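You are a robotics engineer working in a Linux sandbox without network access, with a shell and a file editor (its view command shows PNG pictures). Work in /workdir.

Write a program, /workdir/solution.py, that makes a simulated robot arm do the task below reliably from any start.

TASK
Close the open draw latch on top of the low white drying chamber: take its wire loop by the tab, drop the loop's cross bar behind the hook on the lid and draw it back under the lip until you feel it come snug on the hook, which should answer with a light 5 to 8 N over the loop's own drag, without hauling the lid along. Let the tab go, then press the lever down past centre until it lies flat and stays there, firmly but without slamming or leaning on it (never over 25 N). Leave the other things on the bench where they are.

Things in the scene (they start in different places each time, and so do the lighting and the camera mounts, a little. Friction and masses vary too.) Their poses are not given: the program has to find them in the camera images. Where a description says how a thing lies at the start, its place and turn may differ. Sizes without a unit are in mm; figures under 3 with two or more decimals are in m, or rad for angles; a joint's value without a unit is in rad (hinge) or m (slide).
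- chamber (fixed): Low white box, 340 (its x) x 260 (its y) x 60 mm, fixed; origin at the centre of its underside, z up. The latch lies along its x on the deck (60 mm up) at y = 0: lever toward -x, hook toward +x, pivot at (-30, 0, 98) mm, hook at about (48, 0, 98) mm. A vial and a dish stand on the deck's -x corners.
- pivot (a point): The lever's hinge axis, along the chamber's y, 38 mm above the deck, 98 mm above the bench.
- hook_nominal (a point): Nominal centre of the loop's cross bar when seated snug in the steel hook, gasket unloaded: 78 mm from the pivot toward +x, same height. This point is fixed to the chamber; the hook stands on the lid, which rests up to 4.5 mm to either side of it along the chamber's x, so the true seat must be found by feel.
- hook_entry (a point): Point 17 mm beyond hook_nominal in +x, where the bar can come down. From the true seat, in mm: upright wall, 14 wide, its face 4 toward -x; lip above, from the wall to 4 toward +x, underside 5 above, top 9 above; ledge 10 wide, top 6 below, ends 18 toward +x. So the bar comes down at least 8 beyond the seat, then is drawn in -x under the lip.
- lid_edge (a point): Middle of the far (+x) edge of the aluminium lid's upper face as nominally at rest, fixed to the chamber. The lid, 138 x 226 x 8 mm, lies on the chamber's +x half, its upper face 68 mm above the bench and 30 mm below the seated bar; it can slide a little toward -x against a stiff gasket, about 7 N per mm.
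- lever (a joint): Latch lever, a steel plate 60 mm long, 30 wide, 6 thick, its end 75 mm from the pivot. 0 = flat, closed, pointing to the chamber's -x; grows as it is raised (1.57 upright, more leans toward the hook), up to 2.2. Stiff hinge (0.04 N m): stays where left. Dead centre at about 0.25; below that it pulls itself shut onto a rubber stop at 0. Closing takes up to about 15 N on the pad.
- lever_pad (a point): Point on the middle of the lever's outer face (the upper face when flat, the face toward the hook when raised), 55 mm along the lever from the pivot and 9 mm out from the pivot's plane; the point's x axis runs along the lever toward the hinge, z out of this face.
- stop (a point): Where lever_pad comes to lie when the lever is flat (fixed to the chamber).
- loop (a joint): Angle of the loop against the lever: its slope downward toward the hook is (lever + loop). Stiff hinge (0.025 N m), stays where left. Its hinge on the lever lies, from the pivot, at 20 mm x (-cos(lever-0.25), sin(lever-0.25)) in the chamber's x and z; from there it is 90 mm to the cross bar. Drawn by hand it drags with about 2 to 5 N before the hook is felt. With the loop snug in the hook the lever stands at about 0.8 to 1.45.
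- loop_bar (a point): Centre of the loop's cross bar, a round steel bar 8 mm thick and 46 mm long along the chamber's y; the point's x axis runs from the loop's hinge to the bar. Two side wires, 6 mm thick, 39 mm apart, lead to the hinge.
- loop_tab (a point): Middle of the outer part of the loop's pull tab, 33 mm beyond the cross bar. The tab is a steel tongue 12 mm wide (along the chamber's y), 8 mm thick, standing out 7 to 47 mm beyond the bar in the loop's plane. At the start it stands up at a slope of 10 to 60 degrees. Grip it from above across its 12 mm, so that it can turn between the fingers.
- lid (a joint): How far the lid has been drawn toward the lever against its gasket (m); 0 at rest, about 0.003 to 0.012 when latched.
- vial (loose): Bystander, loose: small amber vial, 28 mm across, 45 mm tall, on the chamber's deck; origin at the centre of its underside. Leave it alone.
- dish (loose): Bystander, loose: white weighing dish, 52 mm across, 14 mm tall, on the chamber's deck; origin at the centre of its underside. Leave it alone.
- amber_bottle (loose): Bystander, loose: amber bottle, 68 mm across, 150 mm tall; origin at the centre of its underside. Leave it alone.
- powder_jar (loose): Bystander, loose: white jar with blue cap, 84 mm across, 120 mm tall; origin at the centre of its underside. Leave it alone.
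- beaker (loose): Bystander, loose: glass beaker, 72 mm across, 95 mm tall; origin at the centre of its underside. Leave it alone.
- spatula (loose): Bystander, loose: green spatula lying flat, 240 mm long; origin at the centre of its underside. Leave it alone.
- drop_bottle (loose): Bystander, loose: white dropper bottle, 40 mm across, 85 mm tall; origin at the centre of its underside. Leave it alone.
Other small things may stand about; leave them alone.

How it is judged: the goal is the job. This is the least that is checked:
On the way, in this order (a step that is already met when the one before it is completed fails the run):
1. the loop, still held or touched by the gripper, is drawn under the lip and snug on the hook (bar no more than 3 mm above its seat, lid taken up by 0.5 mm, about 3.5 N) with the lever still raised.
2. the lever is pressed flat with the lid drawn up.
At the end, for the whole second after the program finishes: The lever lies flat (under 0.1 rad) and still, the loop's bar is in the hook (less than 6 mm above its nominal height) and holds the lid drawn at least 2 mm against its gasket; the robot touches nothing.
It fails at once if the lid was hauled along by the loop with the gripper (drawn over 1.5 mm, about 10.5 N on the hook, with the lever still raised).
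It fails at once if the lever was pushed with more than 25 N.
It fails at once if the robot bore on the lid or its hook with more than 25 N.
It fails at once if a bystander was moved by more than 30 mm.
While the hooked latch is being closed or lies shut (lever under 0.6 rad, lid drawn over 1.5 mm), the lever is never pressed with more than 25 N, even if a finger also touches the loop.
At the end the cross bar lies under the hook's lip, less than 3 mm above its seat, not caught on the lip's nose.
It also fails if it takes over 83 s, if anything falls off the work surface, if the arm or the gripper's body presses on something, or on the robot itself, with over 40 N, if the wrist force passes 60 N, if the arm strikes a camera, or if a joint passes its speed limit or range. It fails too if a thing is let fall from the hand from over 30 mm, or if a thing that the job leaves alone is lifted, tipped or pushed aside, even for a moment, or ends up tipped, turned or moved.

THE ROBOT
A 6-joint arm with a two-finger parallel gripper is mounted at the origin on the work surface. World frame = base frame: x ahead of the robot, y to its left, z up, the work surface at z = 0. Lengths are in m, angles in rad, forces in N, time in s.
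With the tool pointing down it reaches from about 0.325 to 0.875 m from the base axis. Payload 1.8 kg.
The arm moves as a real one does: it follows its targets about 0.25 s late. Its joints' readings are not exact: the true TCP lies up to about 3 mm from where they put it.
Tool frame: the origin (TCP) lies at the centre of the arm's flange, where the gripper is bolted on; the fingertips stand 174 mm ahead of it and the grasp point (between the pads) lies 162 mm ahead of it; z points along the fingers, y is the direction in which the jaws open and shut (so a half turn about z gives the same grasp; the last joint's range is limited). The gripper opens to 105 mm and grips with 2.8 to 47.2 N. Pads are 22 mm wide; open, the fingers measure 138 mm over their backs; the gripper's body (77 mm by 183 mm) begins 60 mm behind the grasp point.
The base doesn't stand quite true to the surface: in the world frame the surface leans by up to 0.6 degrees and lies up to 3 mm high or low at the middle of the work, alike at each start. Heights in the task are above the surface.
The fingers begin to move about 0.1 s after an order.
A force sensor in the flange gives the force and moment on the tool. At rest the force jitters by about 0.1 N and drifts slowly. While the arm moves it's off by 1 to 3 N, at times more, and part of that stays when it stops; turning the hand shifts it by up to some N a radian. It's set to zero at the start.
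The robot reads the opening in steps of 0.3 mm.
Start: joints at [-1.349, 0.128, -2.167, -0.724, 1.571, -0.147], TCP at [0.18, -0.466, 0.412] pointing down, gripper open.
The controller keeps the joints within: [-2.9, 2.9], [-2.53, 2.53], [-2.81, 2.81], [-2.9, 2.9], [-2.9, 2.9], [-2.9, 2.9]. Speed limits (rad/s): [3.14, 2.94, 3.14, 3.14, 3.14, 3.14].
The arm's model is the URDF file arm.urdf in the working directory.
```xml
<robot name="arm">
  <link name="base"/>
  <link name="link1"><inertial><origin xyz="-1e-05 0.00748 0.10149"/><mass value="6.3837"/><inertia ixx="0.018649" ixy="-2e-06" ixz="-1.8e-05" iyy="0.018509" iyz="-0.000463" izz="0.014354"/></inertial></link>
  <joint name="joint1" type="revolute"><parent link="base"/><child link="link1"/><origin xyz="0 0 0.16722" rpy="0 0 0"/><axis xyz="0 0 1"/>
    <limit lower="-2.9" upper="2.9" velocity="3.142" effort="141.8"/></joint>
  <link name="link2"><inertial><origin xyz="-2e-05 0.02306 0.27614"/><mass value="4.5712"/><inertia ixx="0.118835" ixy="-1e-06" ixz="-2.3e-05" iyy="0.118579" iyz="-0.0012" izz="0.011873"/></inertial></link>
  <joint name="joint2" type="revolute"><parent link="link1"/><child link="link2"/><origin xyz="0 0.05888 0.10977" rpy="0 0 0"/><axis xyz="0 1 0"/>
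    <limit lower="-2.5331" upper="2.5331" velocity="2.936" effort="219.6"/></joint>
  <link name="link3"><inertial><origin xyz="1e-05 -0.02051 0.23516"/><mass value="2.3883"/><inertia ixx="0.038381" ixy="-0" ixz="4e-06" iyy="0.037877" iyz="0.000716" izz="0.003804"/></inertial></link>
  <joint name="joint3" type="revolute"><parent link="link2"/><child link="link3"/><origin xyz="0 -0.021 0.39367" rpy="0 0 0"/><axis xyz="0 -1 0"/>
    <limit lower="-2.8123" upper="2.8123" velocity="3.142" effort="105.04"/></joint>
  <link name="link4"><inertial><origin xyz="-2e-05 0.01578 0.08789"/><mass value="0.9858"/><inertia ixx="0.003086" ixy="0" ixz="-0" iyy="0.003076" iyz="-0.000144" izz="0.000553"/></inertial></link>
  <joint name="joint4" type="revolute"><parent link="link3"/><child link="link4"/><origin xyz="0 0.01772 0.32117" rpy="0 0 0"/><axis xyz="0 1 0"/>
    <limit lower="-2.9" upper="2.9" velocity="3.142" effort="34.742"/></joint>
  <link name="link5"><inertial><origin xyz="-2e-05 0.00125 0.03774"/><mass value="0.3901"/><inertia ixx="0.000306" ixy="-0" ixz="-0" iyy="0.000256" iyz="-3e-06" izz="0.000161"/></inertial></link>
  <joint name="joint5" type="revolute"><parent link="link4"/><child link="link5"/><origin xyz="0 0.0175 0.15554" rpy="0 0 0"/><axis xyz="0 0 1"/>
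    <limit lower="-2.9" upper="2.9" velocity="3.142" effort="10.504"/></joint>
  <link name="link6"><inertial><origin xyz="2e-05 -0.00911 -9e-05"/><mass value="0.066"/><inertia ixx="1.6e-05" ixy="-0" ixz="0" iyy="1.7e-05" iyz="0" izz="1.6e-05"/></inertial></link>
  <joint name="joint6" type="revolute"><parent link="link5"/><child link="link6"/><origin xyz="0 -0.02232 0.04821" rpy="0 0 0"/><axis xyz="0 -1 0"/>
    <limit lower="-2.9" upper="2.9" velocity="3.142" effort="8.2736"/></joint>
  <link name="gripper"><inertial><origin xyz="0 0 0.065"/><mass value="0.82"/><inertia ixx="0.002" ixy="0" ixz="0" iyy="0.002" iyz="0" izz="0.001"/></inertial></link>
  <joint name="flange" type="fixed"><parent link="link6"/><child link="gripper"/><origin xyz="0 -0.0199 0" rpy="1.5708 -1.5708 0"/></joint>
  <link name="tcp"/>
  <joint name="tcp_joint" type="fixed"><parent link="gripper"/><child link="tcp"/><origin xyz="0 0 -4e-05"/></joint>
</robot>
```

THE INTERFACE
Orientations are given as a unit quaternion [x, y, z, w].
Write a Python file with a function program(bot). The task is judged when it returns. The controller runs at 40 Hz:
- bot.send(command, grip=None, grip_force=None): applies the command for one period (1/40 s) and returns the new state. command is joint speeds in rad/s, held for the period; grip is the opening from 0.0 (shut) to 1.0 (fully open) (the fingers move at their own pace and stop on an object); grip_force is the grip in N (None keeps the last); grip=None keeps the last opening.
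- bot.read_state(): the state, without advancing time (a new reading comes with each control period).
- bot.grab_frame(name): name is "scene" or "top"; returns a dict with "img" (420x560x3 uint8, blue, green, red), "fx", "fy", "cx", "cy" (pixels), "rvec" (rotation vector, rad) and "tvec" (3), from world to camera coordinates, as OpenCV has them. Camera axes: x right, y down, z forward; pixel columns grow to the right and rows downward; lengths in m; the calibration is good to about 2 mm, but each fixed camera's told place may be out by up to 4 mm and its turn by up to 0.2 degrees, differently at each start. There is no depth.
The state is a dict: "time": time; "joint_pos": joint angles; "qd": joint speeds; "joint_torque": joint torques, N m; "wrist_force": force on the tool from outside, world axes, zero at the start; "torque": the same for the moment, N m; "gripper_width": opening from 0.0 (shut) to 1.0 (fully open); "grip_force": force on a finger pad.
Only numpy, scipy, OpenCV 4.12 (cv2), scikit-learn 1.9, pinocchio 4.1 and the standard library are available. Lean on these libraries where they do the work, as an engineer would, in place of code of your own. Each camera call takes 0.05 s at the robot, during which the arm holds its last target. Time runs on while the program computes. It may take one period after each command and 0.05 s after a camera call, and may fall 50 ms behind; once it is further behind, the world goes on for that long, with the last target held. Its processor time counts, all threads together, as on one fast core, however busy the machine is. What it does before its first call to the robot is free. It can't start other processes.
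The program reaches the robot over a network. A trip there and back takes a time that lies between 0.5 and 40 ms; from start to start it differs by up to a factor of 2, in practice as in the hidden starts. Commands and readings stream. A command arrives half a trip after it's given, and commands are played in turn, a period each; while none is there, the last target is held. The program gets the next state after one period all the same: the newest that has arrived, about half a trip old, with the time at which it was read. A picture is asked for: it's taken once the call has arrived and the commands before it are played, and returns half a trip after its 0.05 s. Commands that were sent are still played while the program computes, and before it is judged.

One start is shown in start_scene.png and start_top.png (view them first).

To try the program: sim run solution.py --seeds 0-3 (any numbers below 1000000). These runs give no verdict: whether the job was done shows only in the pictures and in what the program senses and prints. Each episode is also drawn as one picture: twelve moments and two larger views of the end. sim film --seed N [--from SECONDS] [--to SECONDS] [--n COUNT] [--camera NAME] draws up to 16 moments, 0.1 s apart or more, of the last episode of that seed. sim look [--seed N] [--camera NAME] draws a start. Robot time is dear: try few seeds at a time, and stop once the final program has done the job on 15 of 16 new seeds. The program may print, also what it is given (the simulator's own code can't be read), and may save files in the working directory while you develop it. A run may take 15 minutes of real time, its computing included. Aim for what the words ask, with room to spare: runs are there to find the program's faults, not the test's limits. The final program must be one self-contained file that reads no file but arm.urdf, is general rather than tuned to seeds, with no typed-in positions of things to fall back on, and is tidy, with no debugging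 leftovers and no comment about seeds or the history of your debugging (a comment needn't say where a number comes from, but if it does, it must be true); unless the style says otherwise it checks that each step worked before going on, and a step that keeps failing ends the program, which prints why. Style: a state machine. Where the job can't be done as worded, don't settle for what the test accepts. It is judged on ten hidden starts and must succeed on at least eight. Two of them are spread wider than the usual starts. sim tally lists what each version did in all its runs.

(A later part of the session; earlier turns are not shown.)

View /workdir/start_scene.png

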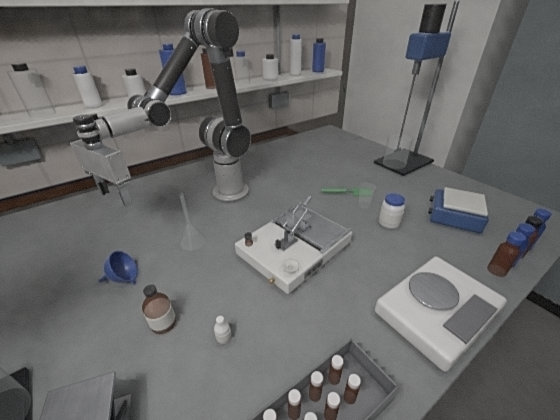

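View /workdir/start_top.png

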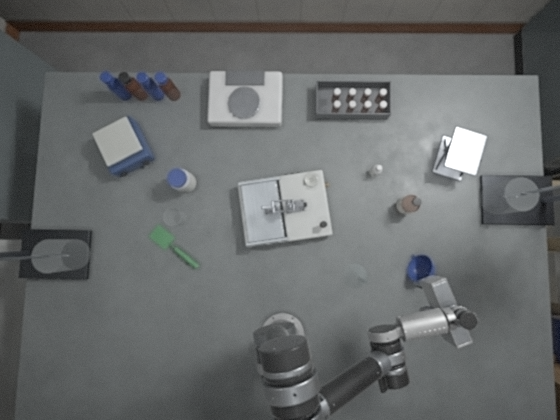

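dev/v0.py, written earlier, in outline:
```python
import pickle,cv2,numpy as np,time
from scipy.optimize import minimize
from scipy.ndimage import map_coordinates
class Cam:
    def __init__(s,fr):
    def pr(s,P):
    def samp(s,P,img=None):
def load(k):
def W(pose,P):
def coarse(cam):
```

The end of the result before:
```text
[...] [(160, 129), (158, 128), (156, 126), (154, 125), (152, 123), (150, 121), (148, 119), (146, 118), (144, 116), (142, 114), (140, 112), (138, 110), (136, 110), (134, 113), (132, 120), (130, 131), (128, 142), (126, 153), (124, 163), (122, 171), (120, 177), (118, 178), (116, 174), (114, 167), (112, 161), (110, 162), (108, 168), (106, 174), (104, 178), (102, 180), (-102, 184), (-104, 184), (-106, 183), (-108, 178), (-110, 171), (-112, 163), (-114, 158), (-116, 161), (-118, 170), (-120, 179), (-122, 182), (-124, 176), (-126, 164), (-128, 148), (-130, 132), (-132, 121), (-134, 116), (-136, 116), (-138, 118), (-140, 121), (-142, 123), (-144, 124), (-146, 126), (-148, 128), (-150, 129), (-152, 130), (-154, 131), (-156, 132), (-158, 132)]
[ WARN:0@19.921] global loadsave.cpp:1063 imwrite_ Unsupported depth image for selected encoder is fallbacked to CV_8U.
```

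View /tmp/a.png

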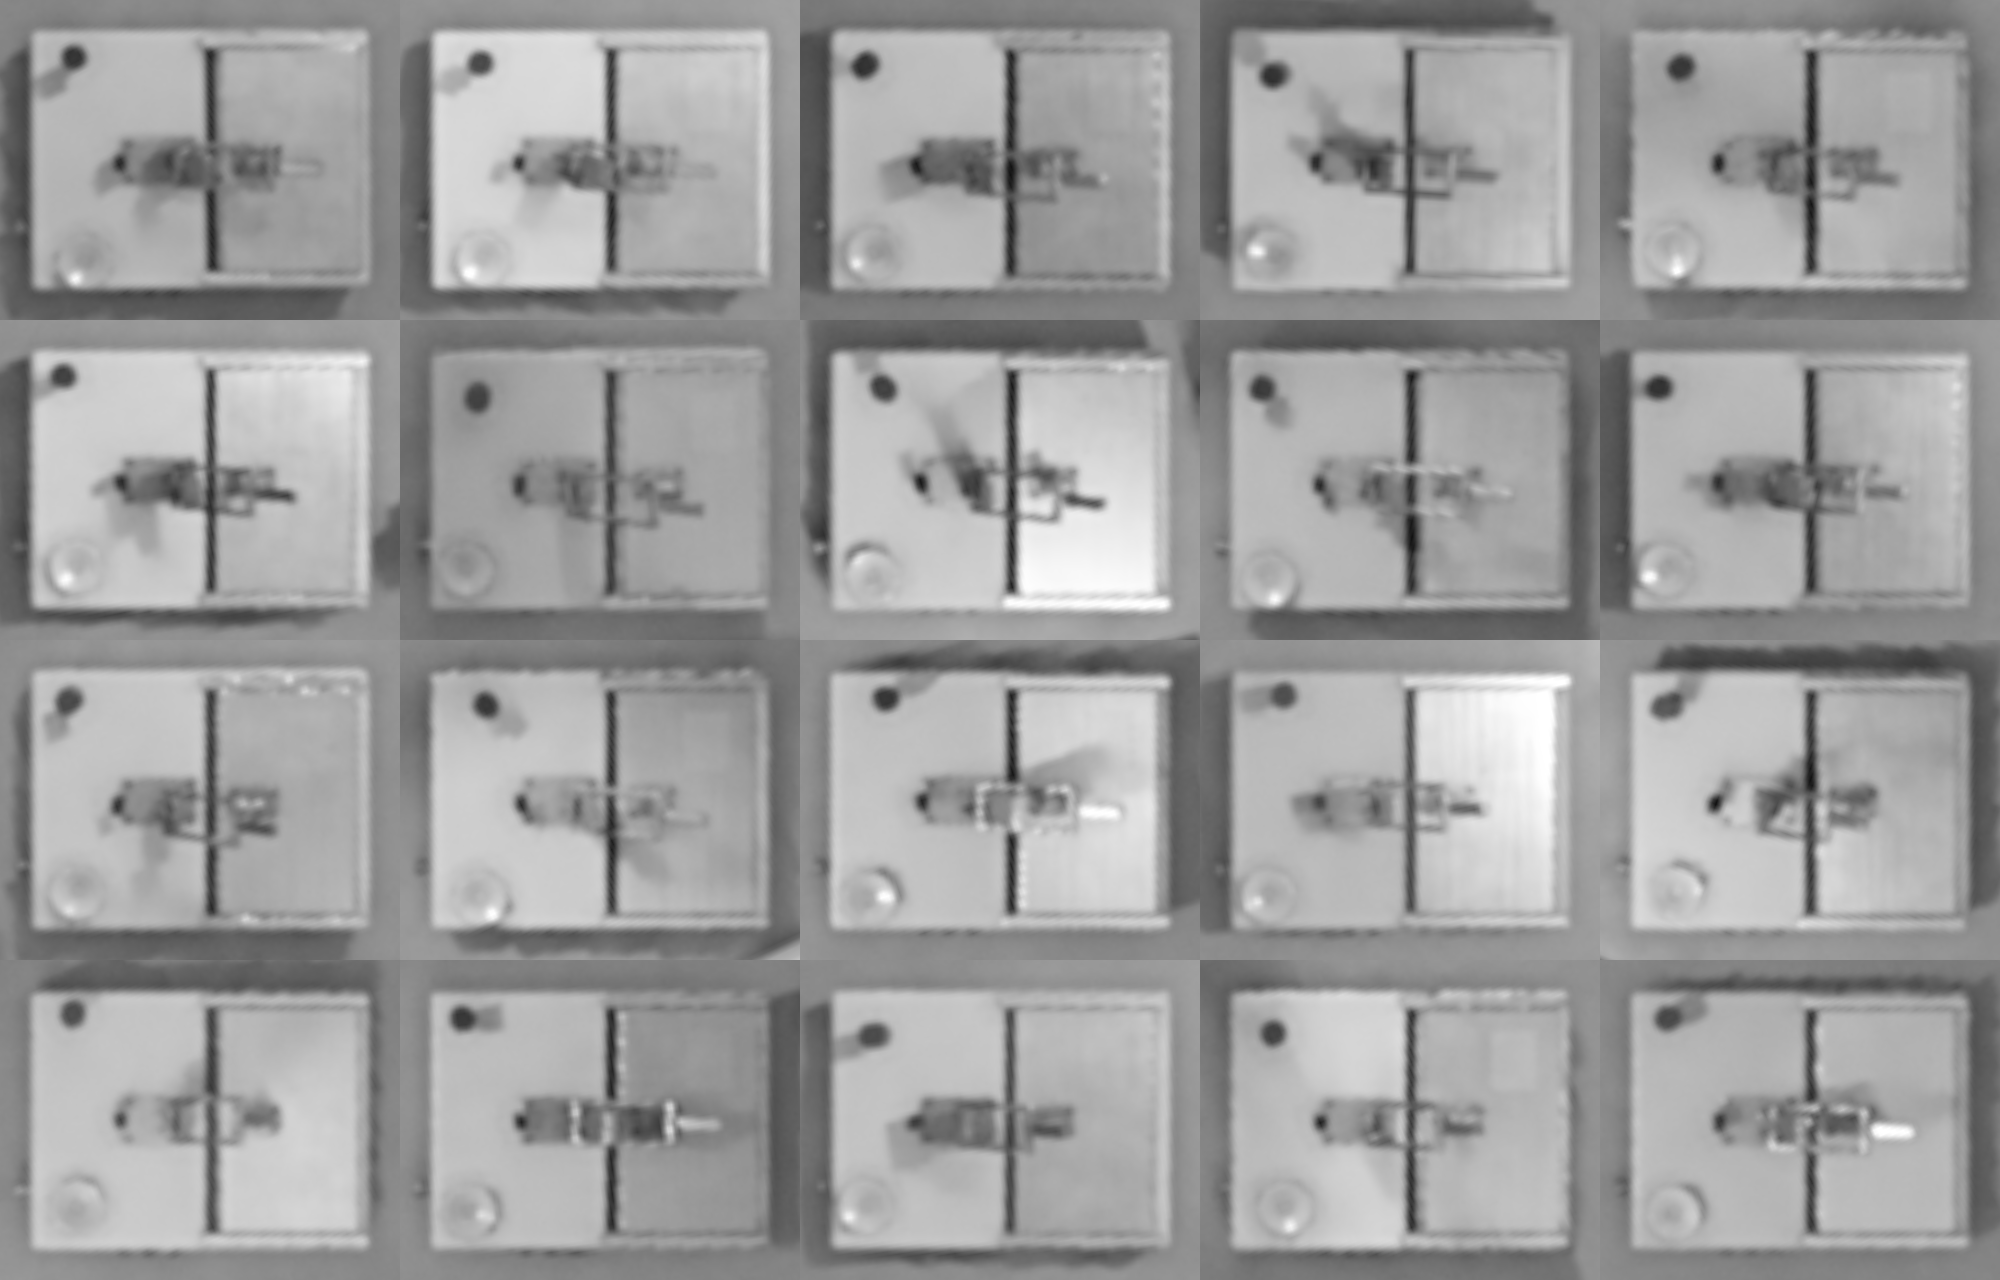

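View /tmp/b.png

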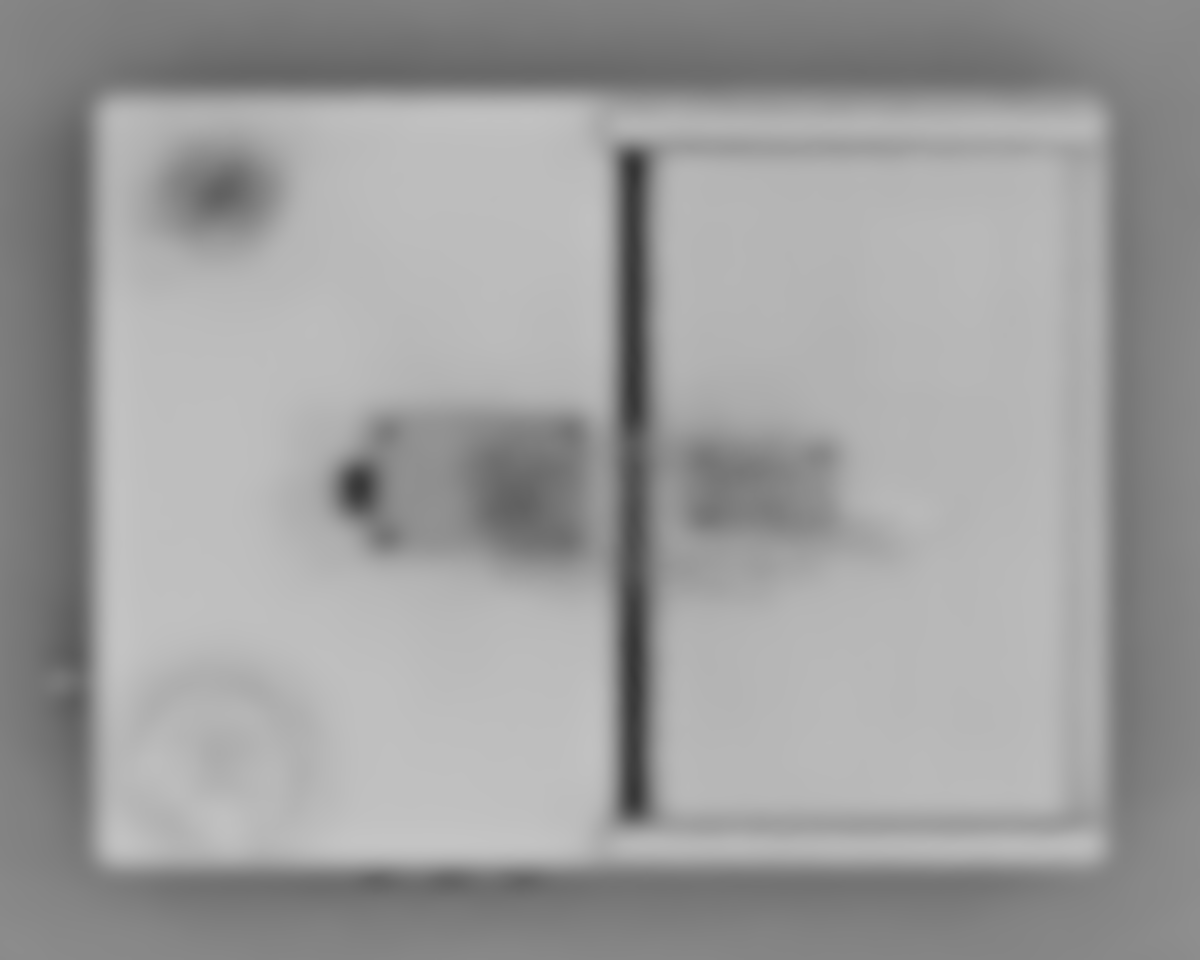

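```bash
cd /workdir; cat > dev/v1.py <<'E'
import sys; sys.path.insert(0,'dev')
from v0 import *
def lines():
    E=[]
    def add(a,b,n,cnt): 
        for t in np.linspace(0,1,cnt): E.append((np.array(a)*(1-t)+np.array(b)*t,np.array(n)))
    return E
P=pickle.load(open('/tmp/P.pkl','rb'))
T=[];M=[]
for k in range(24):
    c=load(k);p=P[k];cam=c['scene']
    X,Y=np.meshgrid(np.arange(-.2,.2,.001),np.arange(.16,-.16,-.001))
    M.append(cam.samp(W(p,np.stack([X,Y,0*X+.06],-1))))
    u0=cam.pr(W(p,np.array([0,0,.07]))).round()
    im=cv2.resize(cv2.getRectSubPix(cam.bgr,(160,130),tuple(u0-.5)),None,fx=4,fy=4,interpolation=cv2.INTER_CUBIC).clip(0,255).astype(np.uint8)
    for sx in(-1,1):
      for sy in(-1,1):
        for z in (0,.06):
            u=(cam.pr(W(p,np.array([.17*sx,.13*sy,z])))-u0+[80,65]+.5)*4-.5
            cv2.circle(im,tuple(u.round().astype(int)),2,(0,0,255),-1)
    T.append(im)
cv2.imwrite('/tmp/a.png',np.vstack([np.hstack(T[i:i+3]) for i in range(0,9,3)]))
cv2.imwrite('/tmp/b.png',np.vstack([np.hstack(M[i:i+5]) for i in range(0,20,5)]).astype(np.uint8))
E
python3 dev/v1.py
```

View /tmp/a.png

View /tmp/b.png

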